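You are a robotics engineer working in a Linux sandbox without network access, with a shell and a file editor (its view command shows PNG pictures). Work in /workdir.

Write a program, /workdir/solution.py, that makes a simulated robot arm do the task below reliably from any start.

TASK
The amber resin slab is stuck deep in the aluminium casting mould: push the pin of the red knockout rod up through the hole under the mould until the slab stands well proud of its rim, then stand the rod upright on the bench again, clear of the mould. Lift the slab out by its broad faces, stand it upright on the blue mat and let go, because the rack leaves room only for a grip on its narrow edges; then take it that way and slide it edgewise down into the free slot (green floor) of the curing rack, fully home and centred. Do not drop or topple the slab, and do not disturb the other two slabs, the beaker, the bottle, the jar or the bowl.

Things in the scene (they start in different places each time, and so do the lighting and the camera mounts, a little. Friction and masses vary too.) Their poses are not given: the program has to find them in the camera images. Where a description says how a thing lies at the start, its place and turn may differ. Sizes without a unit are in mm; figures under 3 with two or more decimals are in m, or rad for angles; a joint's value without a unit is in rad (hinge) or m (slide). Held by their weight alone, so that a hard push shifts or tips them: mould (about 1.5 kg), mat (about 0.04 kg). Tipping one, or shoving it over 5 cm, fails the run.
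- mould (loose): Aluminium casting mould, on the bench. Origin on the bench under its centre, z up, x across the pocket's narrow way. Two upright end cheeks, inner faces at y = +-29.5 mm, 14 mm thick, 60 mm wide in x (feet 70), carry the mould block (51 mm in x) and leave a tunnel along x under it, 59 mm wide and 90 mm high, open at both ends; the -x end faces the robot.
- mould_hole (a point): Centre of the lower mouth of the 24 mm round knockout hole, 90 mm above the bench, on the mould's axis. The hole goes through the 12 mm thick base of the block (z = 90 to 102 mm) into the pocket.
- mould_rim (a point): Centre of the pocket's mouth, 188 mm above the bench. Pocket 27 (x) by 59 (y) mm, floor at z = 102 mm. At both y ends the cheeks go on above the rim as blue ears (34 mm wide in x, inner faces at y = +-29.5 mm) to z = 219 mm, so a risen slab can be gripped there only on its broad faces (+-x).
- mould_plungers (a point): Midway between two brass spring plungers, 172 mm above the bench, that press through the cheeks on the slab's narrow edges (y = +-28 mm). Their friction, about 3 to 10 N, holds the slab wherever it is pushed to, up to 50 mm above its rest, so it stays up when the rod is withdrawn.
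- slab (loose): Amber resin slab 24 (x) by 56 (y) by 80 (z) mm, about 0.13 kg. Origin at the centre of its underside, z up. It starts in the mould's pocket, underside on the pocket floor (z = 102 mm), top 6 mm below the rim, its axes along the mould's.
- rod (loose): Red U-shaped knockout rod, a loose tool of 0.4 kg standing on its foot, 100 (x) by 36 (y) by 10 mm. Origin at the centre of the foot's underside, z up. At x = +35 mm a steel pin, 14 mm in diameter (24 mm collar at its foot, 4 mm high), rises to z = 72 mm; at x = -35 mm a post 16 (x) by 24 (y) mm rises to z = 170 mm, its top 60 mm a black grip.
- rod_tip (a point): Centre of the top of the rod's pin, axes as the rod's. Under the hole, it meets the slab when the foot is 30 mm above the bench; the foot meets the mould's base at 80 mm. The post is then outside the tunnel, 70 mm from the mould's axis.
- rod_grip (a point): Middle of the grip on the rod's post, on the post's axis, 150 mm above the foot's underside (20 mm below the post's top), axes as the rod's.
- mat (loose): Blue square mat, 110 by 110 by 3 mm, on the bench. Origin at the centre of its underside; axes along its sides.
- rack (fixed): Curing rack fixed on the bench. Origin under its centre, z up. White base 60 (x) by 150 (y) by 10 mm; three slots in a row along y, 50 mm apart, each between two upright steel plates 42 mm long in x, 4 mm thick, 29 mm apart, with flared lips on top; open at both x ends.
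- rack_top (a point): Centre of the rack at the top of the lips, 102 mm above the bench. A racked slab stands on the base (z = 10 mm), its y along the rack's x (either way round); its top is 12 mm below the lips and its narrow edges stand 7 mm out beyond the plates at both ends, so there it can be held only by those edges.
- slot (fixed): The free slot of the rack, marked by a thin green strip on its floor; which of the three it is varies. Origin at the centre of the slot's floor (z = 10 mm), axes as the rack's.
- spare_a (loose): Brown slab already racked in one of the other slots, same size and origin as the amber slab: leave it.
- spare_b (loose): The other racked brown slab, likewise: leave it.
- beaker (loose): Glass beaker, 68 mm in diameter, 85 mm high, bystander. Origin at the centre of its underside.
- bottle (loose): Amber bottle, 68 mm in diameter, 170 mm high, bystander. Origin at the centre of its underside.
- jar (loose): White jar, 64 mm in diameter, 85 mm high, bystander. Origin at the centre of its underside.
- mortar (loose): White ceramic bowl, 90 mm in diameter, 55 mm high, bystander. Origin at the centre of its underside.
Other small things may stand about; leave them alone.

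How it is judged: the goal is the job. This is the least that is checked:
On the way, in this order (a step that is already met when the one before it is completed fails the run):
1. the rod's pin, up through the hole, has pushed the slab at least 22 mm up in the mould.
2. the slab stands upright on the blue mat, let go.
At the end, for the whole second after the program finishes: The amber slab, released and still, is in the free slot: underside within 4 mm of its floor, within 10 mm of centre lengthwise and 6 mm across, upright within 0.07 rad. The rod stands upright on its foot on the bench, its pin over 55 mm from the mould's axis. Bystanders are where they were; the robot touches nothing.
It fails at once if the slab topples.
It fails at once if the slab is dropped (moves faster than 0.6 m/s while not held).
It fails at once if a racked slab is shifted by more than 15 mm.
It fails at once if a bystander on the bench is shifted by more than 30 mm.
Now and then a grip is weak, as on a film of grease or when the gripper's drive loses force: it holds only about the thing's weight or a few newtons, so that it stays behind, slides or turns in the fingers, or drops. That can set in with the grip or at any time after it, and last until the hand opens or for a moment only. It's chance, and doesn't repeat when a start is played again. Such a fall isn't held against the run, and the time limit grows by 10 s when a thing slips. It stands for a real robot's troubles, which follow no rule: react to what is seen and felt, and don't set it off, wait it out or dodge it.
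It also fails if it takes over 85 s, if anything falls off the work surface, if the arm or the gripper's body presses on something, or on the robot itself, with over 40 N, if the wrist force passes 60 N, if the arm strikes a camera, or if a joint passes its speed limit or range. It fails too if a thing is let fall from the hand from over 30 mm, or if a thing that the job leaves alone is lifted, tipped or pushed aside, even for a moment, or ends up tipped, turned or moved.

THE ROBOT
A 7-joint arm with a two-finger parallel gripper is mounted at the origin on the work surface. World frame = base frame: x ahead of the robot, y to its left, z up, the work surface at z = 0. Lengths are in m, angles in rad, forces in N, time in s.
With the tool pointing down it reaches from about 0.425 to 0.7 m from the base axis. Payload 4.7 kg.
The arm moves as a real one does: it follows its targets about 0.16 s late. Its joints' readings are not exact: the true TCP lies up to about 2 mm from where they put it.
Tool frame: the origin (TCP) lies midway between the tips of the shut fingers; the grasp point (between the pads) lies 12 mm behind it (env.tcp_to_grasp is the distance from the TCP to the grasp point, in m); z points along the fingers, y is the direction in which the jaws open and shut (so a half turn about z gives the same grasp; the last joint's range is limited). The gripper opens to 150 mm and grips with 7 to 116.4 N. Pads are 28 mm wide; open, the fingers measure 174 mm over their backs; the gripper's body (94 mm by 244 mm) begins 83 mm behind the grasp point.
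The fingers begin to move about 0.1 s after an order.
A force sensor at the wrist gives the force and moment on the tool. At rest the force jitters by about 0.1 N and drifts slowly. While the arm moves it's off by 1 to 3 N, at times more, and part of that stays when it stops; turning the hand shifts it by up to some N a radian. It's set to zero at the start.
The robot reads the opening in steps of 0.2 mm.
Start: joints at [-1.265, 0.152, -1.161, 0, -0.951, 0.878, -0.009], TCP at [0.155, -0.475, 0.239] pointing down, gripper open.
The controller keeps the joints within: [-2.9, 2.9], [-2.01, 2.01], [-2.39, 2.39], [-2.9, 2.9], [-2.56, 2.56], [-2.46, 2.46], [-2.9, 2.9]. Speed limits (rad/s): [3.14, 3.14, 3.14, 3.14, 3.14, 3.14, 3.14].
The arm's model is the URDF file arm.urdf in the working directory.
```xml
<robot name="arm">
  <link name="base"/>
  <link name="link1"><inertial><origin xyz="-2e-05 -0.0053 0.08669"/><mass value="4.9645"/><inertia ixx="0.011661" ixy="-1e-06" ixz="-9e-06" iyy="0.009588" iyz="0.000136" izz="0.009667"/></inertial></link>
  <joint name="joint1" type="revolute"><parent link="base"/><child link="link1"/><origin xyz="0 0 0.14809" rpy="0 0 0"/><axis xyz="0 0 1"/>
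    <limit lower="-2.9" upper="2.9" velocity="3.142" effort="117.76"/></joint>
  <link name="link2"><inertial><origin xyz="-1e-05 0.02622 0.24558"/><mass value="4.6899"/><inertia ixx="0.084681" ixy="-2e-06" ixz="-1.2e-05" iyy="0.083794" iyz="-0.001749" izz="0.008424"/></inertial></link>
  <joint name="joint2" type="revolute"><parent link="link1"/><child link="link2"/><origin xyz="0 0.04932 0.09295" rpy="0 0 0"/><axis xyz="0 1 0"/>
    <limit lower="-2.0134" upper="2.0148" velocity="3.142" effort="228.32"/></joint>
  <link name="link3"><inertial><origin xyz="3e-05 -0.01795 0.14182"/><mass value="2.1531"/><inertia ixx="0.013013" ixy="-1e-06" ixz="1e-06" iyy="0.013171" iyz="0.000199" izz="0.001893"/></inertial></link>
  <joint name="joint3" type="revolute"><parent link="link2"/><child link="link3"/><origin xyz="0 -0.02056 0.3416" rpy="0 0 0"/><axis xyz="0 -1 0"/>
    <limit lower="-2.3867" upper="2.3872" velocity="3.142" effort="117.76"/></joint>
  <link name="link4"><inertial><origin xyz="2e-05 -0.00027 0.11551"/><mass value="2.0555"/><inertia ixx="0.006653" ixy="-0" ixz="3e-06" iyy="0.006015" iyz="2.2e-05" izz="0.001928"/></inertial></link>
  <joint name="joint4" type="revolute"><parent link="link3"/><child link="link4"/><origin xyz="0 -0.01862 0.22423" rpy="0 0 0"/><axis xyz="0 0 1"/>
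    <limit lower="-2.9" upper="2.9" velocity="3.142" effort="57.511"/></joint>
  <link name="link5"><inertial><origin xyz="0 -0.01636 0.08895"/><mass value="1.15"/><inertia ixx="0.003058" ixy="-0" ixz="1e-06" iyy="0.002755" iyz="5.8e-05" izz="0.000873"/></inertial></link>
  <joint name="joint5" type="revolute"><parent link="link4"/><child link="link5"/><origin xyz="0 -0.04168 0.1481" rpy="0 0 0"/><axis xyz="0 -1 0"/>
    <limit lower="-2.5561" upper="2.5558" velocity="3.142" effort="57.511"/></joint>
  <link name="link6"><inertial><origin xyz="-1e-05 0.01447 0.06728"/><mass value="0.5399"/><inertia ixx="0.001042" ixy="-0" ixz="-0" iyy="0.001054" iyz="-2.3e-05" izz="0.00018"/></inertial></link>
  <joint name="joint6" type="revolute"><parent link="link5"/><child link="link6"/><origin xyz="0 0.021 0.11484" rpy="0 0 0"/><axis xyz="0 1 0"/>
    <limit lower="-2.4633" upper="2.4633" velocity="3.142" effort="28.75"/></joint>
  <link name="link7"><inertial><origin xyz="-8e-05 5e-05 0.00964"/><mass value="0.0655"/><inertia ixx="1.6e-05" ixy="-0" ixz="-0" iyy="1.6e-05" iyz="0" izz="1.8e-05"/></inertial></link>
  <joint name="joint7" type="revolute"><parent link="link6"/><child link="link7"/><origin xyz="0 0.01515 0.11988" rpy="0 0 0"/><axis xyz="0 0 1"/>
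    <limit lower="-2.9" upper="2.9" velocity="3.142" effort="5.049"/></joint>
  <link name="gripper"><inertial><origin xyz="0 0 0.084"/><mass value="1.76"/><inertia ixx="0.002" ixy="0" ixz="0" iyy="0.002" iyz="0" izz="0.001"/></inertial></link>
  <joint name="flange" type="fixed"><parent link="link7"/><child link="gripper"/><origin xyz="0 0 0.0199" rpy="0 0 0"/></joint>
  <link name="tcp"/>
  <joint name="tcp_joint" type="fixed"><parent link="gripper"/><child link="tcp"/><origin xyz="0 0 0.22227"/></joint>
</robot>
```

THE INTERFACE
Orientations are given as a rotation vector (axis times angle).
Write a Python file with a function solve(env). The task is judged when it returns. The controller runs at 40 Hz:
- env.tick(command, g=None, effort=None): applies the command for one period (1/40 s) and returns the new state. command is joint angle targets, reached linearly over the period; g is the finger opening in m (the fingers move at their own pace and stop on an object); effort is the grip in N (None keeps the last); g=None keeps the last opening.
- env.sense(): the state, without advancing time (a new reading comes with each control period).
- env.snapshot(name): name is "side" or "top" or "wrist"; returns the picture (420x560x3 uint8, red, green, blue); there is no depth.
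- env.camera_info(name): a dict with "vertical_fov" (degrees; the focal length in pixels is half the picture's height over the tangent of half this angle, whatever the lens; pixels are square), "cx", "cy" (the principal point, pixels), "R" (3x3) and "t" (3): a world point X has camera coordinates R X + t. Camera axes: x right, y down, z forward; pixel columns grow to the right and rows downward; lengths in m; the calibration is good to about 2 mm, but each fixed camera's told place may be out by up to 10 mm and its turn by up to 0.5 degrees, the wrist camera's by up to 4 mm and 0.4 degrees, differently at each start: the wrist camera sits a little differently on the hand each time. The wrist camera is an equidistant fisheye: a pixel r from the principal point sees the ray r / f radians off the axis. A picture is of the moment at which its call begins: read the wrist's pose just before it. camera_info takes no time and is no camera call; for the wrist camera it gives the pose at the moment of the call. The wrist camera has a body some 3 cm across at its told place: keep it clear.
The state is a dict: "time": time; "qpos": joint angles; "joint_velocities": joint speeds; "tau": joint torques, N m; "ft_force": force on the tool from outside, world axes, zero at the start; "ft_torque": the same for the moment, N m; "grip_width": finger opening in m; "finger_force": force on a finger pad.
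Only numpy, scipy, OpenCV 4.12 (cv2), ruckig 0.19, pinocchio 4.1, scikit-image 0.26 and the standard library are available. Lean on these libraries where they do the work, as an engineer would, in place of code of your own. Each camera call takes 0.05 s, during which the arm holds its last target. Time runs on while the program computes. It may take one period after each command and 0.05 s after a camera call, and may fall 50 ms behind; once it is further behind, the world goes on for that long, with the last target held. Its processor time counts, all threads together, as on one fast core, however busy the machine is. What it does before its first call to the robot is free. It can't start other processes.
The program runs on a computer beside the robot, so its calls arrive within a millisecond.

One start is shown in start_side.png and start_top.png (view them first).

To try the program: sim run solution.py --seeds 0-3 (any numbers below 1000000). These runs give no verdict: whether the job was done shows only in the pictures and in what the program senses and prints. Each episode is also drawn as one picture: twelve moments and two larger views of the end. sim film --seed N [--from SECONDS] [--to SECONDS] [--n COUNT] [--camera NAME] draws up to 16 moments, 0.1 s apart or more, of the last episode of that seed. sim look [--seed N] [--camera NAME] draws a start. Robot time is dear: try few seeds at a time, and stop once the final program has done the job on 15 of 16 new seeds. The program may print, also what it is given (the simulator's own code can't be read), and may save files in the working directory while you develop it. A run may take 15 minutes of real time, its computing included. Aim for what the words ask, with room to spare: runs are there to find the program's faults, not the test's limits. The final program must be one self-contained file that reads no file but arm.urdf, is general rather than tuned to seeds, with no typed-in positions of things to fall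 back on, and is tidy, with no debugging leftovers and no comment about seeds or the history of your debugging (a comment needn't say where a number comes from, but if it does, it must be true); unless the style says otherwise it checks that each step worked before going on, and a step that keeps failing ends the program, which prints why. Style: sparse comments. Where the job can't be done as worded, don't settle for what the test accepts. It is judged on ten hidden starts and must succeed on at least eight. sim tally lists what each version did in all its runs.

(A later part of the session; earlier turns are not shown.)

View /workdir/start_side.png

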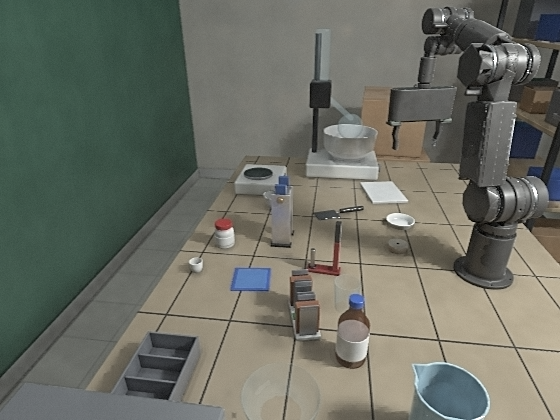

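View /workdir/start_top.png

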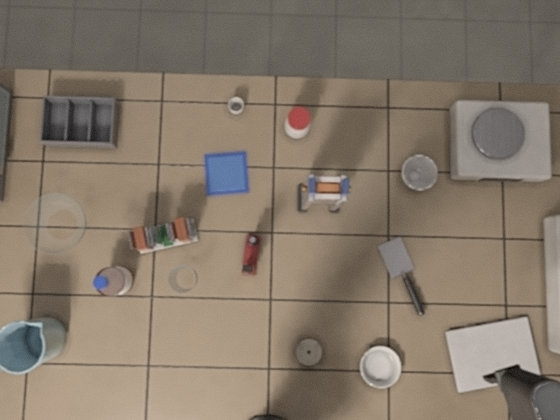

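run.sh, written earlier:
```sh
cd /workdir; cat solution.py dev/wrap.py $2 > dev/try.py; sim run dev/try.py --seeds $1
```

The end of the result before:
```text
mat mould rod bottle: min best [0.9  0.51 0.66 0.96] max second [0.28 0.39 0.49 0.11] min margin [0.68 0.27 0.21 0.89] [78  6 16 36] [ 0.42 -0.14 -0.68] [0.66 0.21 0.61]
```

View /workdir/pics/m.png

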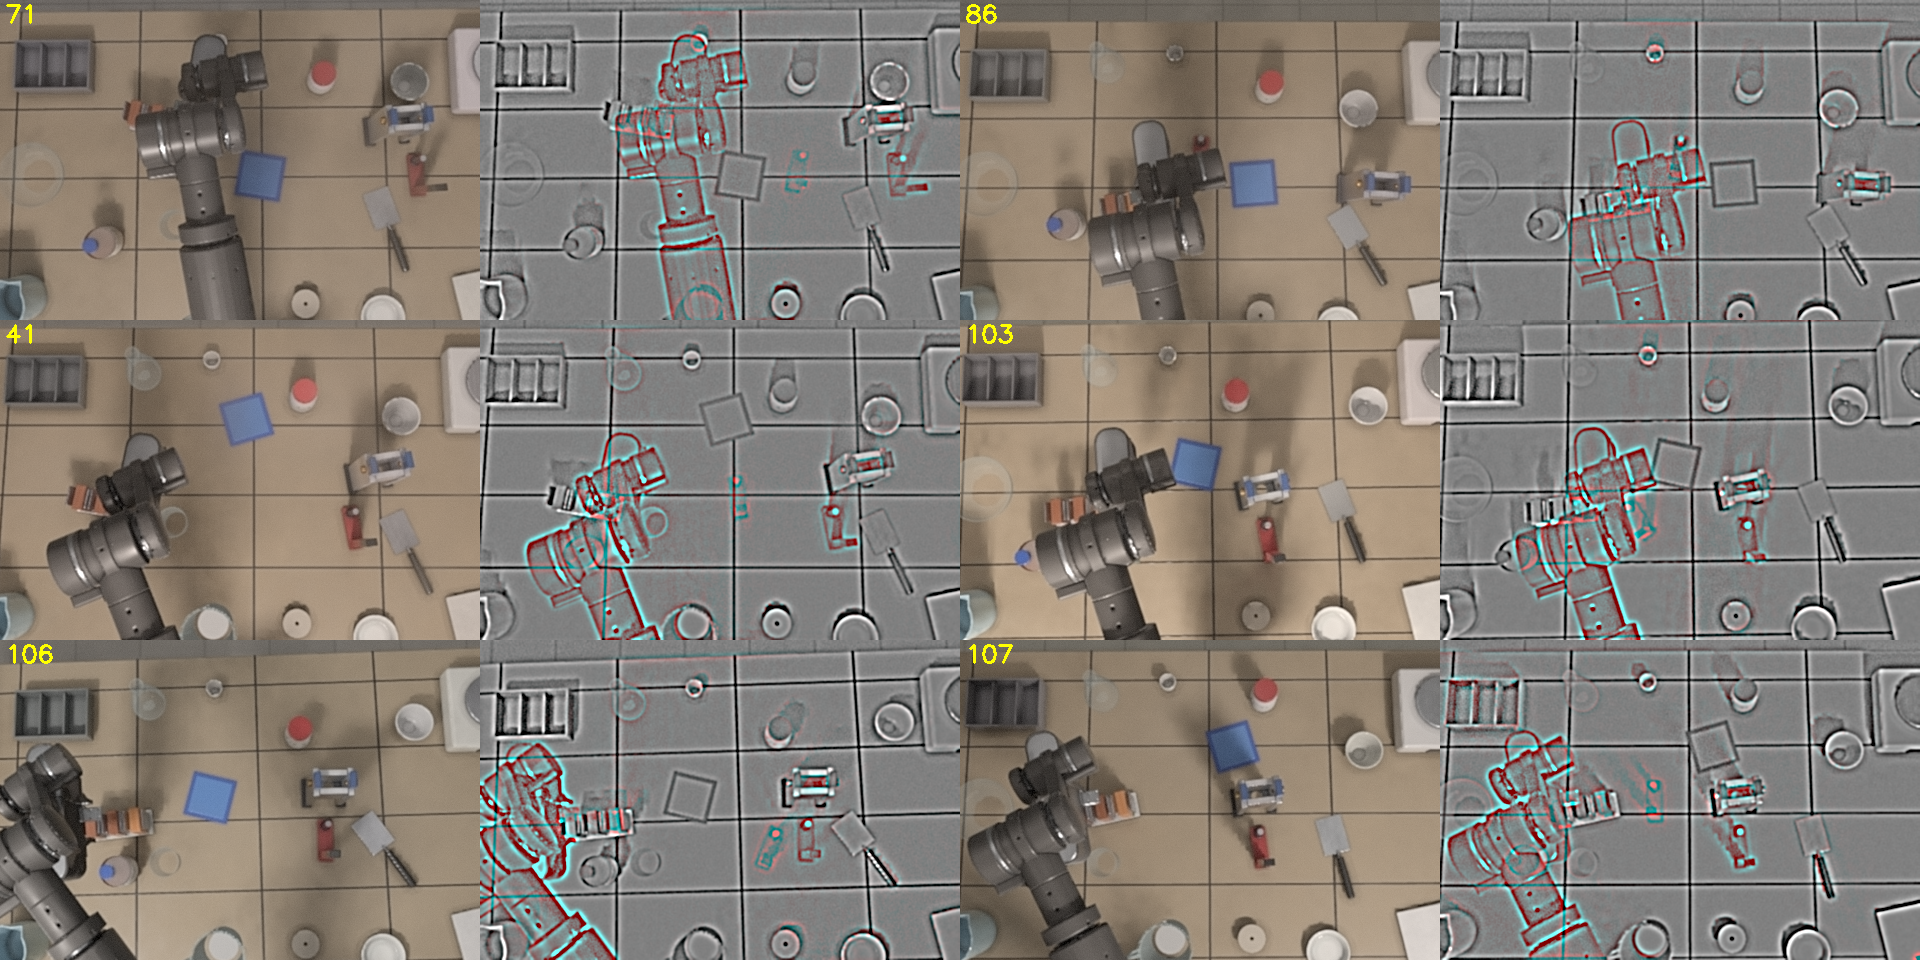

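```bash
cd /workdir; python -m pyflakes solution.py 2>&1 | head; python - <<'E'
import re
s=open('solution.py').read()
for n in set(re.findall(r'def (\w+)',s))|set(re.findall(r'\b[A-Z][A-Z_]{2,}\b',s)):
    if len(re.findall(r'\b'+n+r'\b',s))<2:print('once:',n)
print(len(s.splitlines()),[ (i+1,len(l)) for i,l in enumerate(s.splitlines()) if len(l)>108])
E
sed -n 1,45p solution.py; sed -n '/^def slab_rise/,/^# -* the job/p' solution.py
```

```text
once: CC_STAT_AREA
once: BORDER_REPLICATE
once: CHAIN_APPROX_SIMPLE
once: INTER_LINEAR
once: LOCAL_WORLD_ALIGNED
once: RETR_EXTERNAL
once: TCP
1081 [(473, 109), (909, 110), (1062, 110)]
"""Knock the slab out of the mould, regrip it on the mat and slide it into the rack.

The top camera gives rough places; the wrist camera refines them by fitting box models.
A hand pose is (x, y, z, yaw, pitch): tool down, wrist camera ahead along yaw, jaws across it.
"""
import itertools

import cv2
import numpy as np
import pinocchio as pin
from scipy.ndimage import distance_transform_edt, map_coordinates
from scipy.optimize import least_squares, minimize

DT = 1 / 40
QUARTER = np.pi / 2
TRIES = 4
BODY_ABOVE_TCP = 0.0945
CAMERA_AHEAD = 0.081
CLEAR_ROWS = 188  # below this row the hand fills the wrist picture
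SHOULDER_Z, ARM_LENGTH, HAND_LENGTH = 0.241, 0.819, 0.362

SLAB_HEIGHT, SLAB_THICK, SLAB_WIDE = 0.080, 0.024, 0.056
POCKET_FLOOR, RIM, MAT_TOP, SLOT_FLOOR, LIPS = 0.102, 0.188, 0.003, 0.010, 0.102
PIN_X, POST_X, POST_WIDE, ROD_TCP_Z = 0.035, -0.035, 0.024, 0.138
PIN_MEETS_SLAB, PUSH, ENOUGH_RISE = 0.030, 0.041, 0.019
ROD_LIFT = 0.011  # of the foot: above the mat, yet the pin fits under the mould
PIN_NUDGES = ((0, 0), (0, 0.003), (-0.0025, 0), (0, -0.003), (0.0025, 0))
ROD_HOVER_Z = 0.187
BYSTANDERS = 0.09  # height of the beaker, the jar and the bowl
DEEP = 0.027  # of the fingertips below the slab's top
ROD_EFFORT, SLAB_EFFORT = 110, 45


class Failure(Exception):
    """The job cannot go on."""


class Retry(Exception):
    """A step went wrong in a way that a fresh look and grip may mend."""


# ---------------------------------------------------------------- geometry

def frame(x=0.0, y=0.0, z=0.0, yaw=0.0, pitch=0.0):
    T = np.eye(4)
def slab_rise(view, mould):
    """How far the slab is above its rest, from the spacing of its top's ends; None if unseen."""
    rises, shifts = np.arange(-0.004, 0.07, 0.001), np.linspace(-0.002, 0.002, 9)
    rise, shift, x = np.meshgrid(rises, shifts, np.linspace(-0.007, 0.007, 8), indexing="ij")
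    z = POCKET_FLOOR + SLAB_HEIGHT + rise
    pixel = (view.eye[2] - z) / view.focal

    red, amber = view.smooth[..., 0], view.colours()["amber"]

    def beyond(picture, end, pixels):
        y = shift + end * (SLAB_WIDE / 2 + pixels * pixel)
        return view.sample(picture, apply(mould, np.stack([x, y, z], -1))).mean(-1)

    # The ears mirror the slab, but dimly: its true ends are where the red falls off most.
    ends = [np.maximum(beyond(red, end, -1) - beyond(red, end, 1), 0) * beyond(amber, end, -2)
            for end in (-1, 1)]
    score = np.sqrt(ends[0] * ends[1]).max(1)
    return rises[score.argmax()] if score.max() > 4 else None


def rough_places(top):
    """Frames of the things in the top picture, and which slot is free."""
    colours, yaws = top.colours(), np.arange(-1.5, 1.55, 0.15)

    def blank(colour, T, border):
        cv2.fillConvexPoly(colours[colour], cv2.convexHull(np.int32(top.project(apply(T, border)))), 0)

    racks = {}
    for free in (-1, 0, 1):
        template = [part for y in (-50, 0, 50) if y != 50 * free for part in (
            ("amber", 0.35, patch(0, y, 90, 56, 24)), ("amber", -0.25, ring(0, y, 90, 64, 32)))]
        # The plates mirror the green floor, so it shows at any height in the slot.
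        template += [("green", 0.15, patch(0, 50 * free, z, 50, 20)) for z in (10, 45, 80)]
        racks[free] = top.match(colours, template, yaws)
    free = max(racks, key=lambda slot: racks[slot][1])
    blank("amber", racks[free][0], ring(0, 0, 90, 80, 160))
    found = {
        "rack": racks[free],
        "mat": top.match(colours, [("blue", 1, patch(0, 0, 3, 125, 125)),
                                   ("blue", -1, ring(0, 0, 3, 120, 120))], yaws[5:-5]),
        "mould": top.match(colours, [("amber", 0.5, patch(0, 0, 182, 24, 56)),
                                     ("amber", -0.5, ring(0, 0, 182, 32, 64)),
                                     ("blue", 0.25, patch(0, 36.5, 219, 34, 14)),
                                     ("blue", 0.25, patch(0, -36.5, 219, 34, 14))], yaws),
        "rod": top.match(colours, [("red", 0.5, patch(0, 0, 10, 50, 36)),
                                   ("red", 0.7, ring(0, 0, 10, 92, 30)),
                                   ("red", -1, ring(0, 0, 10, 112, 48)),
                                   ("red", -0.4, patch(5, 24, 10, 30, 4)),
                                   ("red", -0.4, patch(5, -24, 10, 30, 4)),
                                   ("red", -0.3, patch(35, 0, 10, 14, 14))], yaws)}
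    blank("blue", found["mould"][0], ring(0, 0, 205, 70, 120))
    found["bottle"] = top.match(colours, [("blue", 1, patch(0, 0, 170, 26, 26)),
                                          ("blue", -2, ring(0, 0, 170, 50, 50))], [0])
    for name, (_, score) in found.items():
        if score < 0.3:
            raise Failure(f"the {name} cannot be found in the top picture")
    return {name: T for name, (T, _) in found.items()}, free


class BenchMap:
    """Distance from a point on the bench to the nearest thing that is not bare bench."""
    CELL = 0.0025
    CORNER = np.array([0.15, -0.6])

    def __init__(self, top, ignored):
        a, b = (cv2.GaussianBlur(c, (0, 0), 1.0) for c in top.chroma())
        grey = np.uint8(top.smooth.mean(2))
        dark = np.uint8(grey < 0.6 * cv2.medianBlur(grey, 31))
        occupied = cv2.morphologyEx(dark, cv2.MORPH_OPEN, np.ones((4, 4)))
        occupied |= np.hypot(a - np.median(a), b - np.median(b)) > 0.07
        # Glass only pales the bench's colour a little, and only in part.
        warmth = np.uint8(np.clip((a + b) * 500, 0, 255))
        pale = (cv2.medianBlur(warmth, 71).astype(int) - warmth > 11) & (
            cv2.dilate(occupied, np.ones((7, 7))) == 0)
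        pale = cv2.morphologyEx(np.uint8(pale), cv2.MORPH_OPEN, np.ones((4, 4)))
        for contour in cv2.findContours(pale, cv2.RETR_EXTERNAL, cv2.CHAIN_APPROX_SIMPLE)[0]:
            centre, radius = cv2.minEnclosingCircle(contour)
            if 7 < radius < 22 and cv2.contourArea(contour) > 70:
                cv2.circle(occupied, np.int32(centre), int(radius) + 3, 1, -1)
        cells = np.stack(np.mgrid[:280, :480], -1) * self.CELL + self.CORNER
        points = np.c_[cells.reshape(-1, 2), np.zeros(cells[..., 0].size)]
        taken = top.sample(np.float32(occupied), points) > 0.5
        for model, T in ignored:
            hits = ray_hits(model, local(T, top.eye), local(T, points[taken]), 0.014)
            taken[taken] = np.isinf(hits).all(1)
        self.distance = distance_transform_edt(~taken.reshape(cells.shape[:2]), self.CELL)
        self.shift = np.zeros(2)

    def room(self, points):
        index = (points[..., :2] - self.shift - self.CORNER) / self.CELL
        return map_coordinates(self.distance, np.moveaxis(index, -1, 0), order=1)


# ---------------------------------------------------------------- arm

def never():
    return False


class Arm:
    TOOL = np.diag([-1.0, 1.0, -1.0, 1.0])  # hand pose frame -> tool frame
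    MAX_JOINT_SPEED = 2.5

    def __init__(self, env):
        self.env = env
        self.model = pin.buildModelFromUrdf("arm.urdf")
        self.data = self.model.createData()
        self.tcp = self.model.getFrameId("tcp")
        self.state = env.sense()
        self.forces = [np.array(self.state["ft_force"])]
        self.q = np.array(self.state["qpos"])
        self.pose = np.r_[pose_of(self.hand())[:4], 0]
        self.opening, self.effort = self.state["grip_width"], SLAB_EFFORT
        self.camera_offset = np.zeros(3)

    def forward(self, q):
        pin.framesForwardKinematics(self.model, self.data, np.asarray(q))
        return self.data.oMf[self.tcp].homogeneous @ self.TOOL

    def hand(self):
        return self.forward(self.state["qpos"])

    def inverse(self, pose, q):
        goal = frame(*pose)
        for _ in range(30):
            T = self.forward(q)
            error = np.r_[goal[:3, 3] - T[:3, 3], pin.log3(goal[:3, :3] @ T[:3, :3].T)]
            if abs(error).max() < 1e-5:
                if (abs(q) < self.model.upperPositionLimit - 0.03).all():
                    return q
                break
            J = pin.computeFrameJacobian(self.model, self.data, q, self.tcp, pin.LOCAL_WORLD_ALIGNED)
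            q = q + J.T @ np.linalg.solve(J @ J.T + 1e-7 * np.eye(6), error)
        raise Failure(f"the pose {np.round(pose, 3)} is out of reach")

    def tick(self):
        self.state = self.env.tick(self.q, self.opening, self.effort)
        self.forces.append(np.array(self.state["ft_force"]))

    def force(self, ticks=2):
        return np.mean(self.forces[-ticks:], axis=0)

    def wait(self, seconds):
        for _ in range(round(seconds / DT)):
            self.tick()

    def follow(self, poses, stop=never):
        """Stream poses, slowed if a joint needs it; returns True if `stop` ended the motion."""
        joints = np.array(list(itertools.accumulate(poses, lambda q, p: self.inverse(p, q), initial=self.q)))
        stretch = max(1, abs(np.diff(joints, axis=0)).max() / DT / self.MAX_JOINT_SPEED)
        path = np.c_[joints, np.vstack([self.pose, poses])]
        for at in np.linspace(0, len(poses), int(len(poses) * stretch) + 1)[1:]:
            i = min(int(at), len(poses) - 1)
            self.q, self.pose = np.split(path[i] + (at - i) * (path[i + 1] - path[i]), [7])
            self.tick()
            if stop():
                return True
        return False

    def move(self, *goals, speed=0.55, accel=1.8, stop=never):
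        """Minimum-jerk legs through the goals, overlapping a little at the corners."""
        legs, end, last = [], 0.0, 0.0
        for delta in np.diff([self.pose, *goals], axis=0):
            length = max(np.linalg.norm(delta[:3]), abs(delta[3]) * 0.2, abs(delta[4]) * 0.3)
            if length > 1e-5:
                duration = max(1.875 * length / speed, np.sqrt(5.8 * length / accel), 0.15)
                start = end - 0.3 * min(duration, last)
                legs.append((start, duration, delta))
                end, last = start + duration, duration
        if not legs:
            return False
        times = np.arange(1, np.ceil(end / DT) + 1) * DT
        poses = self.pose
        for start, duration, delta in legs:
            u = np.clip((times - start) / duration, 0, 1)
            poses = poses + np.outer(u**3 * (10 - 15 * u + 6 * u * u), delta)
        return self.follow(poses, stop)

    def settle(self, tolerance=0.0008, timeout=1.2):
        """Wait for the hand to arrive: it lags, and the base joint coasts in its backlash."""
        goal = frame(*self.pose)[:3, 3]
        self.wait(0.2)
        for _ in range(round(timeout / DT)):
            if (np.linalg.norm(self.hand()[:3, 3] - goal) < tolerance
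                    and abs(np.array(self.state["joint_velocities"])).max() < 0.02 + 2 * tolerance):
                break
            self.tick()

    def feel(self, z, speed, limit, zero, stop=never):
        """Move straight up or down to z; returns True if a force over `limit` or `stop` ended it."""
        sign = np.sign(z - self.pose[2])

        def resisted(share=1.0):
            return sign * (zero[2] - self.force()[2]) > share * limit

        # A force that is gone once the hand stands still was only a jolt: carry on.
        for _ in range(TRIES):
            steps = int(abs(z - self.pose[2]) / speed / DT) + 1
            ramp_ticks = int(speed / 0.3 / DT) + 1
            progress = np.cumsum(np.convolve(np.ones(steps), np.ones(ramp_ticks)))
            poses = self.pose + np.outer(progress / progress[-1], at_height(self.pose, z) - self.pose)
            if not self.follow(poses, lambda: resisted() or stop()):
                return False
            self.halt()
            if stop() or resisted(0.6):
                break
        return True

    def halt(self):
        """Draw the target back to the height that the lagging hand has reached."""
        self.follow([at_height(self.pose, self.hand()[2, 3])])
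        self.wait(0.2)

    def fingers(self, opening, effort=SLAB_EFFORT):
        self.opening, self.effort = opening, effort
        self.wait(0.2)
        widths = []
        while len(widths) < 4 or (np.ptp(widths[-4:]) > 0.0003 and len(widths) < 100):
            self.tick()
            widths.append(self.state["grip_width"])

    def grip(self, width, effort):
        """Aim only a little inside the thing, so that the fingers do not shut if it slips out."""
        self.fingers(width - 0.008, effort)

    def release(self, width, opening):
        if self.state["grip_width"] < width - 0.003:
            # Emptied fingers may rest on top of the thing and would drag it as they open.
            self.rise(0.008)
            self.wait(0.15)
        self.fingers(opening)

    def rise(self, height):
        z = min(self.pose[2] + height, reach_height(self.pose))
        self.move(at_height(self.pose, max(z, self.pose[2])), accel=0.4)

    def holds(self, width):
        return abs(self.state["grip_width"] - width) < 0.003

    def holds_firmly(self, width):
        return self.holds(width) and self.state["finger_force"] > 0.5 * self.effort

    def look(self, blockers=()):
        self.state = self.env.sense()
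        return View(self.env, "wrist", self.hand()[:3, :3] @ self.camera_offset, blockers)


# ---------------------------------------------------------------- the job
```

```bash
cd /workdir && cat solution.py
```

```bash
cd /workdir && sim tally; cat dev/diff.py; cat dev/run.sh
```

```text
"""Knock the slab out of the mould, regrip it on the mat and slide it into the rack.

The top camera gives rough places; the wrist camera refines them by fitting box models.
A hand pose is (x, y, z, yaw, pitch): tool down, wrist camera ahead along yaw, jaws across it.
"""
import itertools

import cv2
import numpy as np
import pinocchio as pin
from scipy.ndimage import distance_transform_edt, map_coordinates
from scipy.optimize import least_squares, minimize

DT = 1 / 40
QUARTER = np.pi / 2
TRIES = 4
BODY_ABOVE_TCP = 0.0945
CAMERA_AHEAD = 0.081
CLEAR_ROWS = 188  # below this row the hand fills the wrist picture
SHOULDER_Z, ARM_LENGTH, HAND_LENGTH = 0.241, 0.819, 0.362

SLAB_HEIGHT, SLAB_THICK, SLAB_WIDE = 0.080, 0.024, 0.056
POCKET_FLOOR, RIM, MAT_TOP, SLOT_FLOOR, LIPS = 0.102, 0.188, 0.003, 0.010, 0.102
PIN_X, POST_X, POST_WIDE, ROD_TCP_Z = 0.035, -0.035, 0.024, 0.138
PIN_MEETS_SLAB, PUSH, ENOUGH_RISE = 0.030, 0.041, 0.019
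ROD_LIFT = 0.011  # of the foot: above the mat, yet the pin fits under the mould
PIN_NUDGES = ((0, 0), (0, 0.003), (-0.0025, 0), (0, -0.003), (0.0025, 0))
ROD_HOVER_Z = 0.187
BYSTANDERS = 0.09  # height of the beaker, the jar and the bowl
DEEP = 0.027  # of the fingertips below the slab's top
ROD_EFFORT, SLAB_EFFORT = 110, 45


class Failure(Exception):
    """The job cannot go on."""


class Retry(Exception):
    """A step went wrong in a way that a fresh look and grip may mend."""


# ---------------------------------------------------------------- geometry

def frame(x=0.0, y=0.0, z=0.0, yaw=0.0, pitch=0.0):
    T = np.eye(4)
    T[:3, :3] = pin.rpy.rpyToMatrix(0.0, float(pitch), float(yaw))
    T[:3, 3] = x, y, z
    return T


def pose_of(T):
    _, pitch, yaw = pin.rpy.matrixToRpy(T[:3, :3])
    return np.r_[T[:3, 3], yaw, pitch]


def apply(T, points):
    return np.asarray(points, float) @ T[:3, :3].T + T[:3, 3]


def local(T, points):
    return (np.asarray(points, float) - T[:3, 3]) @ T[:3, :3]


def at_height(pose, z):
    return np.r_[pose[:2], z, pose[3:]]


def level(T, z=0.0):
    """The upright frame with T's place and yaw, at height z."""
    return frame(*T[:2, 3], z, pose_of(T)[3])


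def between(poses, n=12):
    return np.vstack([np.linspace(a, b, n) for a, b in zip(poses, poses[1:])])


def reach_height(pose):
    return SHOULDER_Z - HAND_LENGTH + np.sqrt(max(ARM_LENGTH**2 - pose[0]**2 - pose[1]**2, 0))


def within_reach(pose):
    limit = np.sqrt(ARM_LENGTH**2 - (pose[2] + HAND_LENGTH - SHOULDER_Z)**2)
    return np.r_[pose[:2] * min(1, limit / np.hypot(*pose[:2])), pose[2:]]


# ---------------------------------------------------------------- models

# An ink weighs R, G and B so that a part is brighter than what lies around it.
RED, AMBER, BLUE, GREEN = (1, -1, 0), (1, -0.5, -0.5), (-1, 0, 1), (-0.5, 1, -0.5)
DARK, WHITE, NO_INK = (-0.33, -0.33, -0.33), (-0.4, 0.2, 0.6), (0, 0, 0)


def box(x, y, z0, z1, size_x, size_y, ink=NO_INK):
    """Sizes in mm -> row of centre, half sizes (m) and ink."""
    return np.r_[np.array([x, y, (z0 + z1) / 2, size_x / 2, size_y / 2, (z1 - z0) / 2]) / 1000, ink]


SLAB = np.array([box(0, 0, 0, 80, 24, 56, AMBER)])
MAT = np.array([box(0, 0, 0, 3, 110, 110, BLUE)])
BOTTLE = np.array([box(0, 0, 0, 145, 68, 68), box(0, 0, 145, 170, 34, 34)])
ROD = np.array([box(0, 0, 0, 10, 100, 36, RED), box(-35, 0, 10, 110, 16, 24, RED),
                box(-35, 0, 110, 170, 16, 24, DARK), box(35, 0, 10, 72, 14, 14),
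                box(35, 0, 10, 14, 24, 24)])
MOULD = np.array([box(0, 0, 90, 188, 51, 59, BLUE)] + [part for s in (-1, 1) for part in (
    box(0, s * 36.5, 188, 219, 34, 14, BLUE), box(0, s * 36.5, 0, 188, 60, 14, BLUE),
    box(0, s * 49, 164, 180, 16, 12), box(0, s * 40, 0, 8, 70, 21))])


def rack_model(free):
    parts = [box(0, 0, 0, 10, 60, 150, WHITE)]
    for slot in (-1, 0, 1):
        y = 50 * slot
        for s in (-1, 1):
            parts += [box(0, y + s * 16.5, 10, 92, 42, 4), box(0, y + s * 20, 92, 102, 42, 8)]
        parts.append(box(0, y, 10, 11, 54, 22, GREEN) if slot == free
                     else box(0, y, 10, 90, 56, 24, AMBER))
    return np.array(parts)


def ray_hits(model, eye, points, pad):
    """Per ray and box: where the ray enters the padded box (1 = at its point), or inf."""
    d = (points - eye)[:, None]
    d = np.where(np.abs(d) < 1e-9, 1e-9, d)
    a, b = ((model[:, :3] + s * (model[:, 3:6] + pad) - eye) / d for s in (-1, 1))
    near, far = np.minimum(a, b).max(-1), np.maximum(a, b).min(-1)
    return np.where(near < far, near, np.inf)


def outline(model, eye):
    """Visible silhouette samples of the inked boxes: rows of point, tangent, outward, ink."""
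    rows, axes = [], np.eye(3)
    for index, part in enumerate(model):
        centre, half, ink = part[:3], part[3:6], part[6:]
        for k, s, t in itertools.product(range(3), (-1, 1), (-1, 1)):
            u, v = s * axes[(k + 1) % 3], t * axes[(k + 2) % 3]
            middle = centre + (u + v) * half
            if not ink.any() or ((eye - middle) @ u > 0) == ((eye - middle) @ v > 0):
                continue
            count = int(2 * half[k] / (0.008 if k == 2 else 0.002)) + 1
            rows += [np.r_[middle + along * axes[k], axes[k], u + v, ink, index]
                     for along in np.linspace(-half[k], half[k], count)[1:-1]]
    rows = np.array(rows)
    hits = ray_hits(model, eye, rows[:, :3], 0.0007)
    hits[np.arange(len(rows)), rows[:, 12].astype(int)] = np.inf
    return rows[hits.min(1) > 1, :12]


def columns(model, T):
    """Points that cover the tops of a model's boxes."""
    grid = np.array([(u, v, 1) for u in np.linspace(-1, 1, 5) for v in np.linspace(-1, 1, 5)])
    return apply(T, np.vstack([part[:3] + grid * part[3:6] for part in model]))


def hand_clearance(poses, obstacles, opening, hang=0.0):
    """Least gap between obstacle tops and the hand, with a load hanging `hang` below the TCP."""
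    # Centre along x, half sizes and underside of: the body with the camera's bracket, the fingers.
    parts = [(0.015, 0.05, 0.122, BODY_ABOVE_TCP), (0, 0.018, opening / 2 + 0.021, 0.0)]
    if hang:
        parts.append((0, 0.03, 0.03, -hang))
    poses = np.atleast_2d(poses)
    d = obstacles - poses[:, None, :3]
    c, s = np.cos(poses[:, 3:4]), np.sin(poses[:, 3:4])
    x, y = c * d[..., 0] + s * d[..., 1], c * d[..., 1] - s * d[..., 0]
    return min(np.maximum(np.maximum(abs(x - mid) - half_x, abs(y) - half_y), low - d[..., 2]).min()
               for mid, half_x, half_y, low in parts)


def slab_grips(slab, width, depth):
    """The hand poses within the wrist's range that grip a slab across `width`."""
    x, y, z, yaw, _ = pose_of(slab)
    yaws = yaw + QUARTER * (width == SLAB_THICK) + np.pi * np.arange(-2, 3)
    return [np.array([x, y, z + SLAB_HEIGHT - depth, option, 0])
            for option in yaws if abs(option - np.arctan2(y, x)) < 2.6]


# ---------------------------------------------------------------- vision

def ramp(value, zero, one):
    return np.clip((value - zero) / (one - zero), 0, 1)


def patch(x, y, z, size_x, size_y):
    steps = np.linspace(-0.4, 0.4, 5)
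    return np.array([(x + u * size_x, y + v * size_y, z) for u in steps for v in steps]) / 1000


def ring(x, y, z, size_x, size_y):
    steps = np.arange(-3, 4)
    return np.array([(x + u * size_x / 6, y + v * size_y / 6, z)
                     for u in steps for v in steps if max(abs(u), abs(v)) == 3]) / 1000


class View:
    """A picture, the camera that took it, and (model, frame) pairs that may hide things in it."""

    def __init__(self, env, name, shift=0.0, blockers=()):
        self.blockers = blockers
        info = env.camera_info(name)
        self.image = env.snapshot(name).astype(np.float32)
        self.smooth = cv2.GaussianBlur(self.image, (0, 0), 0.8)
        self.fisheye = name == "wrist"
        self.rows = CLEAR_ROWS if self.fisheye else len(self.image)
        self.focal = len(self.image) / 2 / np.tan(np.radians(info["vertical_fov"]) / 2)
        self.centre = np.array([info["cx"], info["cy"]])
        self.R = np.array(info["R"])
        self.eye = -self.R.T @ np.array(info["t"]) + shift

    def project(self, points):
        X = (points - self.eye) @ self.R.T
        if not self.fisheye:
            return self.centre + self.focal * X[..., :2] / X[..., 2:]
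        r = np.linalg.norm(X[..., :2], axis=-1, keepdims=True) + 1e-12
        return self.centre + self.focal * np.arctan2(r, X[..., 2:]) * X[..., :2] / r

    def on_plane(self, pixel, z):
        d = (pixel - self.centre) / self.focal
        r = np.linalg.norm(d)
        ray = (np.r_[d * np.sinc(r / np.pi), np.cos(r)] if self.fisheye else np.r_[d, 1]) @ self.R
        return self.eye + ray * (z - self.eye[2]) / ray[2]

    def sample(self, picture, points):
        uv = self.project(points)
        return map_coordinates(picture, [uv[..., 1], uv[..., 0]], order=1)

    def chroma(self):
        log = np.log(self.smooth + 4)
        return log[..., 0] - log[..., 1], log[..., 1] - log[..., 2]

    def colours(self):
        a, b = self.chroma()
        return {"blue": ramp(b, -0.02, -0.2) * ramp(a, 0.2, 0.1),
                "red": ramp(a - b, 0.06, 0.22) * ramp(b, 0.18, 0.12),
                "amber": ramp(a, 0.2, 0.32) * ramp(b / np.maximum(a, 0.1), 0.25, 0.4),
                "green": ramp(a, 0, -0.12) * ramp(b, 0.02, 0.1)}

    def match(self, colours, template, yaws):
        """Best (frame, score) of a template of (colour, weight, points), tried at every blob
        of its first colour."""
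        def score(X):
            c, s, total = np.cos(X[:, 2:]), np.sin(X[:, 2:]), 0
            for colour, weight, P in template:
                world = np.stack([X[:, :1] + c * P[:, 0] - s * P[:, 1],
                                  X[:, 1:2] + s * P[:, 0] + c * P[:, 1], 0 * c + P[:, 2]], -1)
                total = total + weight * self.sample(colours[colour], world).mean(1)
            return total

        colour, anchor = template[0][0], template[0][2].mean(0)
        _, _, stats, centres = cv2.connectedComponentsWithStats(np.uint8(colours[colour] > 0.5))
        starts = [np.r_[(self.on_plane(c, anchor[2]) - apply(frame(yaw=yaw), anchor))[:2], yaw]
                  for c in centres[1:][stats[1:, cv2.CC_STAT_AREA] > 25] for yaw in yaws]
        if not starts:
            return np.eye(4), 0.0
        steps = np.linspace(-0.01, 0.01, 5)
        X = (np.array(starts)[:, None] + [(u, v, 0) for u in steps for v in steps]).reshape(-1, 3)
        simplex = X[score(X).argmax()] + np.r_[np.zeros((1, 3)), np.diag([0.003, 0.003, 0.08])]
        best = minimize(lambda x: -score(x[None])[0], simplex[0], method="Nelder-Mead",
                        options={"initial_simplex": simplex, "xatol": 1e-3, "fatol": 1e-3})
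        return frame(*best.x[:2], 0, best.x[2]), -best.fun

    def edges(self, model, T):
        """Outline samples that lie in the picture: model points, pixels, normals, inks."""
        rows = outline(model, local(T, self.eye))
        uv, along, out = (self.project(apply(T, rows[:, :3] + 1e-3 * d))
                          for d in (0, rows[:, 3:6], rows[:, 6:9]))
        normal = (along - uv)[:, ::-1] * (1, -1)
        length = np.linalg.norm(normal, axis=1)
        normal *= (np.sign(((out - uv) * normal).sum(1)) / (length + 1e-12))[:, None]
        keep = (uv > 4).all(1) & (uv < (self.image.shape[1] - 4, self.rows)).all(1) & (length > 0.1)
        for other, F in self.blockers:
            keep &= ray_hits(other, local(F, self.eye), local(F, apply(T, rows[:, :3])), 0.0005).min(1) > 1
        return rows[keep, :3], uv[keep], normal[keep], rows[keep, 9:]

    def ink(self, pixels, inks):
        pixels = pixels.astype(np.float32)
        colour = cv2.remap(self.smooth, pixels[..., 0], pixels[..., 1], cv2.INTER_LINEAR,
                           borderMode=cv2.BORDER_REPLICATE)
        return np.einsum("ijk,ik->ij", colour, inks)

    def search(self, model, guesses, span):
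        """The guess and level shift, up to `span`, that lay the outline on the best edges."""
        steps = np.arange(-span, span + 1e-6, 0.0015)
        shifts = np.array([(u, v, 0) for u in steps for v in steps])
        best, best_score = guesses[0], -np.inf
        for T in guesses:
            points, _, normal, inks = (a[::2] for a in self.edges(model, T))
            if len(points) < 10:
                continue
            uv, step = self.project(apply(T, points)[:, None] + shifts), 1.5 * normal[:, None]
            contrast = self.ink(uv - step, inks) - self.ink(uv + step, inks)
            score = np.tanh(contrast / 25).mean(0)
            if score.max() > best_score:
                best, best_score = frame(*shifts[score.argmax()]) @ T, score.max()
        return best

    def fit(self, model, T, sigma=(0.01, 0.01, 0.002, 0.1)):
        """Refine x, y, z and yaw; returns the frame and the share of the outline that was found."""
        def moved(x):
            return T @ frame(*(x * sigma))

        x = np.zeros(4)
        for reach in (4, 2.5, 2.5):
            points, uv, normal, inks = self.edges(model, moved(x))
            if len(points) < 20:
                return T, 0.0
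            offsets = np.arange(-reach - 0.5, reach + 0.6, 0.25)
            profile = self.ink(uv[:, None] + offsets[:, None] * normal[:, None], inks)
            slope, offsets = profile[:, :-4] - profile[:, 4:], offsets[2:-2]
            peak, where = slope.max(1), offsets[slope.argmax(1)]
            mass = np.maximum(slope - 0.7 * peak[:, None], 0) * (abs(offsets - where[:, None]) < 1.6)
            edge = uv + normal * (mass @ offsets / (mass.sum(1) + 1e-9))[:, None]
            weight = np.minimum(peak / 10, 1) * (peak > 3) * (abs(where) < reach)

            def miss(x):
                return ((self.project(apply(moved(x), points)) - edge) * normal).sum(1)

            x = least_squares(lambda x: np.r_[weight * miss(x), x], x, loss="soft_l1",
                              f_scale=0.4, xtol=1e-3, ftol=1e-3).x
        return moved(x), np.mean((abs(miss(x)) < 1.2) & (weight > 0))

    def locate(self, model, guess, span=0.027, turns=(-0.16, -0.08, 0, 0.08, 0.16), **options):
        start = self.search(model, [guess @ frame(yaw=turn) for turn in turns], span)
        return self.fit(model, start, **options)


def slab_rise(view, mould):
    """How far the slab is above its rest, from the spacing of its top's ends; None if unseen."""
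    rises, shifts = np.arange(-0.004, 0.07, 0.001), np.linspace(-0.002, 0.002, 9)
    rise, shift, x = np.meshgrid(rises, shifts, np.linspace(-0.007, 0.007, 8), indexing="ij")
    z = POCKET_FLOOR + SLAB_HEIGHT + rise
    pixel = (view.eye[2] - z) / view.focal

    red, amber = view.smooth[..., 0], view.colours()["amber"]

    def beyond(picture, end, pixels):
        y = shift + end * (SLAB_WIDE / 2 + pixels * pixel)
        return view.sample(picture, apply(mould, np.stack([x, y, z], -1))).mean(-1)

    # The ears mirror the slab, but dimly: its true ends are where the red falls off most.
< truncated lines 339-748 >
... path]

    def take_rod(self):
        arm = self.arm
        arm.opening = 0.06
        self.measure("rod", 0.21, offset=frame(-0.005))
        grip = self.at["rod"] @ frame(POST_X, 0, ROD_TCP_Z)
        self.travel(at_height(pose_of(grip), ROD_HOVER_Z))
        arm.settle(0.005)
        if arm.feel(ROD_TCP_Z, 0.08, 6, arm.force(3)):
            arm.move(at_height(arm.pose, ROD_HOVER_Z))
            raise Retry("the fingers met something")
        arm.settle()
        self.unloaded = arm.force(3)
        arm.grip(POST_WIDE, ROD_EFFORT)
        self.rod_in_hand = np.linalg.inv(grip) @ self.at["rod"]
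        if not arm.holds_firmly(POST_WIDE):
            self.give_up_rod("the fingers have no firm hold of the rod")
        arm.move(at_height(arm.pose, ROD_TCP_Z + ROD_LIFT), accel=0.3)
        arm.wait(0.25)
        self.loaded = arm.force(3)
        if self.unloaded[2] - self.loaded[2] < 2.2 or self.rod_loose():
            self.give_up_rod("the rod did not come up properly")

    def rod_gone(self):
        return not self.arm.holds(POST_WIDE)

    def rod_loose(self):
        return not self.arm.holds_firmly(POST_WIDE)

    def rod_grounded(self):
        return self.rod_loose() or self.arm.force(6)[2] - self.loaded[2] > 2.8

    def move_rod(self, frames, speed):
        # High over other things there is nowhere to set the rod down, so it is carried on.
        high = max(T[2, 3] for T in [self.rod_now(), *frames]) > 0.06
        if self.arm.move(*map(self.hand_for_rod, frames), speed=speed, accel=0.7,
                         stop=self.rod_gone if high else self.rod_grounded):
            self.give_up_rod("the rod is slipping or has met something")

    def carry_rod(self, goal):
        """Back out of the tunnel if in it, and carry the rod to above the goal."""
        start = self.rod_now()
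        x, y, _ = local(self.at["mould"], apply(start, (PIN_X, 0, 0)))
        if -0.045 < x < 0.04 and abs(y) < 0.03:
            way_out = self.tunnel_way()[-2::-1]
            self.move_rod(way_out, 0.15)
            start = way_out[-1]
        self.move_rod(self.rod_route(start, goal), 0.22)

    def check_rod(self):
        """See that the rod still sits in the hand as it was taken, and note exactly how."""
        view, expected = self.look_for("rod"), self.rod_now()
        seen, share = view.locate(ROD, expected, 0.012, (0,), sigma=(0.005, 0.003, 0.0005, 0.01))
        if share < 0.6 or np.linalg.norm((seen - expected)[:2, 3]) > 0.004:
            self.give_up_rod("the rod has moved in the fingers")
        self.rod_in_hand = np.linalg.inv(self.arm.hand()) @ seen

    def set_rod_down(self):
        arm = self.arm
        self.at["rod"] = level(frame(*arm.pose) @ self.rod_in_hand)
        arm.move(np.r_[arm.pose[:4], 0], speed=0.1)
        half_loaded = self.unloaded - (0, 0, 2)
        for z, speed, limit in ((0.025, 0.08, 6), (0.003, 0.04, 5), (-0.004, 0.012, 2.5)):
            z += ROD_TCP_Z
            if z < arm.pose[2] and arm.feel(z, speed, limit, half_loaded, self.rod_gone):
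                break
        self.rod_in_hand = None
        arm.release(POST_WIDE, 0.06)
        arm.move(at_height(arm.pose, max(arm.pose[2], ROD_HOVER_Z)), accel=1.0)

    def give_up_rod(self, why):
        self.set_rod_down()
        raise Retry(why)

    def push_slab(self, nudge, zero):
        """Push the slab up and lower the pin again; returns whether the slab stays up."""
        arm, top = self.arm, PIN_MEETS_SLAB + PUSH

        def shift_pin(x, y, z, **options):
            arm.move(self.hand_for_rod(self.rod_at_mould(x, y, z)), stop=self.rod_loose, **options)
            if self.rod_loose():
                self.give_up_rod("the grip on the rod is weak")

        arm.feel(self.hand_for_rod(self.rod_at_mould(0, 0, top))[2], 0.04, 14, zero, self.rod_loose)
        if any(nudge):
            shift_pin(*nudge, top, speed=0.015)
        arm.wait(0.2)
        if (self.see_mould() or 0) < PUSH - 0.008 or self.rod_loose():
            self.give_up_rod("the slab did not rise all the way")
        shift_pin(*nudge, top - 0.002, speed=0.01)
        shift_pin(0, 0, PIN_MEETS_SLAB + 0.012, accel=0.5)
        arm.wait(0.25)
        first = self.see_mould() or 0
        arm.wait(0.8)
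        second = self.see_mould() or 0
        return second > max(ENOUGH_RISE + 0.012, first - 0.0015)

    def knock_out(self):
        arm = self.arm
        self.take_rod()
        way = self.tunnel_way()
        self.carry_rod(way[0])
        arm.settle(0.003)
        self.check_rod()
        self.move_rod(way[:1], 0.2)
        self.move_rod(way[1:], 0.1)
        arm.settle(0.003)
        self.see_mould()
        self.move_rod([self.rod_at_mould(0, 0, ROD_LIFT)], 0.1)
        arm.settle()
        zero, low = arm.force(3), arm.pose[2]
        if arm.feel(low - ROD_LIFT + PIN_MEETS_SLAB - 0.002, 0.025, 4, zero, self.rod_loose):
            self.give_up_rod("the pin did not go into the hole")
        # A slab that leans in the pocket can creep back down; a nudge seats it differently.
        if not any(self.push_slab(nudge, zero) for nudge in PIN_NUDGES + PIN_NUDGES[1:]):
            self.give_up_rod("the slab keeps sinking back")
        if arm.feel(low, 0.07, 3.5, zero, self.rod_loose):
            self.set_rod_down()
        else:
            arm.settle(0.002)

    def parking_place(self):
        """Bare bench off the mat, where the rod leaves the hand room to work on the mat."""
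        def bare(rod):
            off_mat = (abs(local(self.at["mat"], columns(ROD[:1], rod))[:, :2]).max(1) - 0.055).min()
            return min(off_mat, np.min(self.rod_room([rod]))) > 0.012 and np.hypot(*rod[:2, 3]) > 0.34

        near = (self.rod_at_mould(x, y) for y in (0, -0.06, 0.06) for x in (-0.08, -0.12))
        rated = []
        for rod in [*filter(bare, near), self.rod_home]:
            rated.append((self.mat_plan(self.obstacles(rod=rod))[0], rod))
            if rated[-1][0] > 0.012:
                break
        best = max(gap for gap, _ in rated)
        return next(rod for gap, rod in rated if gap > best - 0.002)

    def park_rod(self):
        if self.rod_in_hand is None:
            self.take_rod()
        self.carry_rod(self.rod_place)
        self.arm.settle(0.005)
        self.set_rod_down()
        self.arm.wait(0.2)
        seen, share = self.look_for("rod").locate(ROD, self.at["rod"], 0.015, (0,))
        if share > 0.7:
            self.at["rod"] = level(seen)
        else:
            self.measure("rod", 0.21)
        if np.linalg.norm((self.at["rod"] - self.rod_place)[:2, 3]) > 0.012:
            raise Retry("the rod is not where it was meant to stand")

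    # ---- the slab

    def mat_plan(self, obstacles):
        """(clearance, slab frame on the mat) that leaves the hand most room for both grips."""
        near = np.linalg.norm(obstacles[:, :2] - self.at["mat"][:2, 3], axis=1).argsort()
        obstacles, plans = obstacles[near[:300]], []
        for x, y in itertools.product((0, -0.018, 0.018), repeat=2):
            for yaw in np.arange(-6, 6) * np.pi / 12:
                spot = frame(*apply(self.at["mat"], (x, y, MAT_TOP)), yaw)
                gap = min(max(hand_clearance(grip, obstacles, 0.08) for grip in slab_grips(spot, width, DEEP))
                          for width in (SLAB_THICK, SLAB_WIDE))
                plans.append((min(gap, 0.025) - 0.2 * np.hypot(x, y) - 0.002 * abs(yaw), gap, spot))
        return max(plans, key=lambda plan: plan[0])[1:]

    def best_grip(self, slab, width, depth):
        """Of the equal grips, one with room for the camera's bracket and the least turning."""
        obstacles = self.obstacles()
        return max(slab_grips(slab, width, depth), key=lambda grip: (
            min(hand_clearance(grip, obstacles, width + 0.024), 0.012) * (not self.slab_in_mould)
            - 0.001 * abs(grip[3] - self.arm.pose[3])))

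    def on_mat(self, T):
        return abs(local(self.at["mat"], T[:3, 3])[:2]).max() < 0.04

    def in_slot(self, T):
        return (abs(local(self.slot, T[:3, 3])[:2]) < (0.012, 0.03)).all()

    def see_slab(self):
        """Find the slab standing about where it was last left."""
        self.go_over(self.slab, self.best_grip(self.slab, SLAB_WIDE, DEEP)[3], 0.14)
        view = self.arm.look([(self.models[n], self.at[n]) for n in ("mould", "rack", "rod")])
        for span, turns in ((0.015, (-0.08, 0, 0.08)), (0.045, np.arange(-1.5, 1.6, 0.15))):
            slab, share = view.locate(SLAB, self.slab, span, turns, sigma=(0.01, 0.01, 0.001, 0.1))
            if share > 0.68:
                self.slab = level(slab, self.slab[2, 3])
                return
        raise Failure("the slab is not standing upright where it left the hand")

    def take_slab(self, width, depth):
        """Grip the slab across `width`, the fingertips `depth` below its top."""
        arm = self.arm
        arm.opening = width + 0.024
        if self.in_slot(self.slab):
            # Only about the slot's middle do both fingers stay clear of the plates.
            arm.opening = width + 0.012 + 2 * abs(local(self.slot, self.slab[:3, 3])[1])
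            grip = self.best_grip(self.slot, width, depth)
        else:
            grip = self.best_grip(self.slab, width, depth)
            if not self.slab_in_mould and hand_clearance(grip, self.obstacles(), arm.opening) < -0.01:
                raise Failure("there is no room for the hand at the slab")
        self.travel(at_height(grip, min(grip[2] + depth + 0.015, reach_height(grip))))
        arm.settle(0.003)
        if arm.feel(grip[2], 0.07, 6, arm.force(3)):
            arm.rise(0.035)
            raise Retry("the fingers met something")
        arm.settle()
        arm.grip(width, SLAB_EFFORT)
        if not arm.holds_firmly(width):
            self.let_go(width)
            raise Retry("the fingers have no firm hold of the slab")
        self.slab = None

    def let_go(self, width):
        self.arm.release(width, width + 0.014)
        self.arm.rise(0.035)

    def leave_slab(self, width):
        """Open the hand, noting that the slab stands on whatever is under it."""
        under = level(self.arm.hand()) @ frame(yaw=QUARTER * (width == SLAB_THICK))
        self.slab_in_mould = np.linalg.norm((under - self.at["mould"])[:2, 3]) < 0.015
        if self.slab_in_mould:
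            floor = POCKET_FLOOR + PUSH
        elif self.in_slot(under):
            floor = SLOT_FLOOR
        else:
            floor = MAT_TOP if self.on_mat(under) else 0.0
        self.slab = level(under, floor)
        self.let_go(width)

    def lift_slab(self, width, z, way_back=np.inf):
        """Lift straight up; if the grip fails below the height `way_back`, put the slab back."""
        arm, start, zero = self.arm, self.arm.pose[2], self.arm.force(3)

        def slipping():
            return not arm.holds(width) or (not arm.holds_firmly(width) and arm.pose[2] < way_back)

        if arm.move(at_height(arm.pose, min(z, reach_height(arm.pose))), accel=0.5, stop=slipping):
            arm.halt()
            if arm.holds(width):
                arm.feel(start, 0.08, 12 if self.slab_in_mould else 4, zero, lambda: not arm.holds(width))
                arm.wait(0.15)
            self.leave_slab(width)
            raise Retry("the slab slipped as it was lifted")
        self.slab_in_mould = False

    def lower_slab(self, width, seat, from_z):
        """Carry the slab over the hand pose `seat` and lower it by feel; returns how far it fell short."""
        arm = self.arm

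        def gone():
            return not arm.holds(width)

        if self.travel(at_height(seat, from_z), SLAB_HEIGHT, speed=0.4, accel=1.2, stop=gone):
            arm.halt()
        else:
            tolerance, overtravel = (0.001, 0.003) if self.in_slot(frame(*seat)) else (0.004, 0.006)
            arm.settle(tolerance)
            zero = arm.force(3)
            for z, speed, limit in ((0.006, 0.045, 4), (-overtravel, 0.012, 2.2)):
                if arm.feel(seat[2] + z, speed, limit, zero, gone):
                    break
        if gone():
            self.leave_slab(width)
            raise Retry("the slab slid out of the fingers")
        return arm.pose[2] - seat[2]

    def stand_on_mat(self, width, depth):
        seat = self.best_grip(self.mat_plan(self.obstacles())[1], width, depth)
        # Start from a height that allows for the slab having slid down in the fingers.
        self.lower_slab(width, seat, seat[2] + depth + 0.006)
        self.leave_slab(width)

    def slab_to_mat(self):
        if self.slab_in_mould:
            self.arm.opening = SLAB_THICK + 0.024
            self.go_over(self.at["mould"], pose_of(self.at["mould"])[3] + self.side_turn(), 0.245)
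            rise = self.see_mould()
            if rise is None:
                raise Failure("the slab is no longer in the mould")
            if rise < ENOUGH_RISE:
                self.raise_slab()
                raise Retry("the slab had sunk back and has been pushed up again")
            depth = min(POCKET_FLOOR + rise + SLAB_HEIGHT - RIM - 0.005, DEEP)
            self.take_slab(SLAB_THICK, depth)
            self.lift_slab(SLAB_THICK, RIM + SLAB_HEIGHT + 0.04, RIM + SLAB_HEIGHT - depth)
        else:
            self.see_slab()
            if self.on_mat(self.slab):
                return
            depth = DEEP
            self.take_slab(SLAB_THICK, depth)
            self.lift_slab(SLAB_THICK, BYSTANDERS + SLAB_HEIGHT)
        self.stand_on_mat(SLAB_THICK, depth)
        self.see_slab()
        if not self.on_mat(self.slab):
            raise Retry("the slab is not on the mat")

    def slab_is_home(self):
        return (abs(local(self.slot, self.slab[:3, 3])[:2]) < (0.004, 0.006)).all()

    def slab_to_rack(self):
        if self.slab_is_home():
            return
        # A shallower grip keeps the gripper's body above a bottle beside the rack.
        bottle = columns(BOTTLE, self.at["bottle"])
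        for depth in (DEEP, 0.02, 0.015, 0.012, 0.009):
            if hand_clearance(self.best_grip(self.slot, SLAB_WIDE, depth), bottle, 0.07) > 0.01:
                break
        try:
            self.take_slab(SLAB_WIDE, depth)
            above = LIPS + SLAB_HEIGHT + 0.012
            self.lift_slab(SLAB_WIDE, above)
            if self.lower_slab(SLAB_WIDE, self.best_grip(self.slot, SLAB_WIDE, depth), above) > depth + 0.004:
                self.stand_on_mat(SLAB_WIDE, depth)
                self.measure_rack()
                raise Retry("the slab would not go down the slot")
            self.leave_slab(SLAB_WIDE)
        except Retry:
            self.see_slab()
            raise
        self.see_slab()
        if not self.slab_is_home():
            raise Retry("the slab is not centred in the slot")


def solve(env):
    cv2.setNumThreads(1)
    try:
        Job(env).run()
        print("done: the slab is in the rack")
    except Failure as why:
        print(f"stopped: {why}")
```

```text
versions 1-2: 3 runs
version 3, dev/try.py: 1 runs, on seeds 3; peak wrist force 59 N, highest fall 0 mm, largest shift of a thing to be left alone 0 mm
version 4, dev/try.py: 3 runs, on seeds 3-5; peak wrist force 8 N, highest fall 0 mm, largest shift of a thing to be left alone 0 mm
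version 5, dev/try.py: 1 runs, on seeds 3; peak wrist force 8 N, highest fall 0 mm, largest shift of a thing to be left alone 0 mm
version 6, dev/try.py: 1 runs, on seeds 3; peak wrist force 11 N, highest fall 0 mm, largest shift of a thing to be left alone 0 mm
version 7, dev/try.py: 1 runs, on seeds 4; peak wrist force 9 N, highest fall 0 mm, largest shift of a thing to be left alone 0 mm
version 8, dev/try.py: 5 runs, on seeds 2-3,9,13,20; peak wrist force 9 N, highest fall 0 mm, largest shift of a thing to be left alone 0 mm
version 9, dev/try.py: 1 runs, on seeds 5; peak wrist force 8 N, highest fall 34 mm, largest shift of a thing to be left alone 0 mm
version 10, dev/try.py: 1 runs, on seeds 11; peak wrist force 17 N, highest fall 30 mm, largest shift of a thing to be left alone 16 mm
version 11, dev/try.py: 1 runs, on seeds 11; peak wrist force 20 N, highest fall 40 mm, largest shift of a thing to be left alone 0 mm
version 12, dev/try.py: 8 runs, on seeds 100-107; peak wrist force 12 N, highest fall 0 mm, largest shift of a thing to be left alone 0 mm
version 13, dev/try.py: 1 runs, on seeds 71; peak wrist force 9 N, highest fall 0 mm, largest shift of a thing to be left alone 0 mm
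version 14, dev/try.py: 2 runs, on seeds 41,86; peak wrist force 9 N, highest fall 0 mm, largest shift of a thing to be left alone 0 mm
The program as it stands hasn't run.
import sys,subprocess,cv2,numpy as np
O=[]
for s in sys.argv[1:]:
    f=subprocess.run(f'sim film --seed {s} --from 0 --to 200 --n 2 --camera top',shell=True,capture_output=True,text=True).stdout.split()[-1]
    a=cv2.imread(f);A,B=a[80:400,50:530],a[80:400,650:1130]
    def e(x):
        g=np.log(cv2.GaussianBlur(x.astype(np.float32).mean(2),(0,0),.8)+8);return np.clip(128+500*(g-cv2.GaussianBlur(g,(0,0),3)),0,255)
    D=np.uint8(np.dstack([e(B),e(B),e(A)]));B=B.copy();cv2.putText(B,s,(5,22),0,.8,(0,255,255),2);O.append(np.hstack([B,D]))
if len(O)%2:O.append(O[0]*0)
cv2.imwrite('pics/m.png',np.vstack([np.hstack(O[i:i+2]) for i in range(0,len(O),2)]))
cd /workdir; cat solution.py dev/wrap.py $2 > dev/try.py; sim run dev/try.py --seeds $1
```

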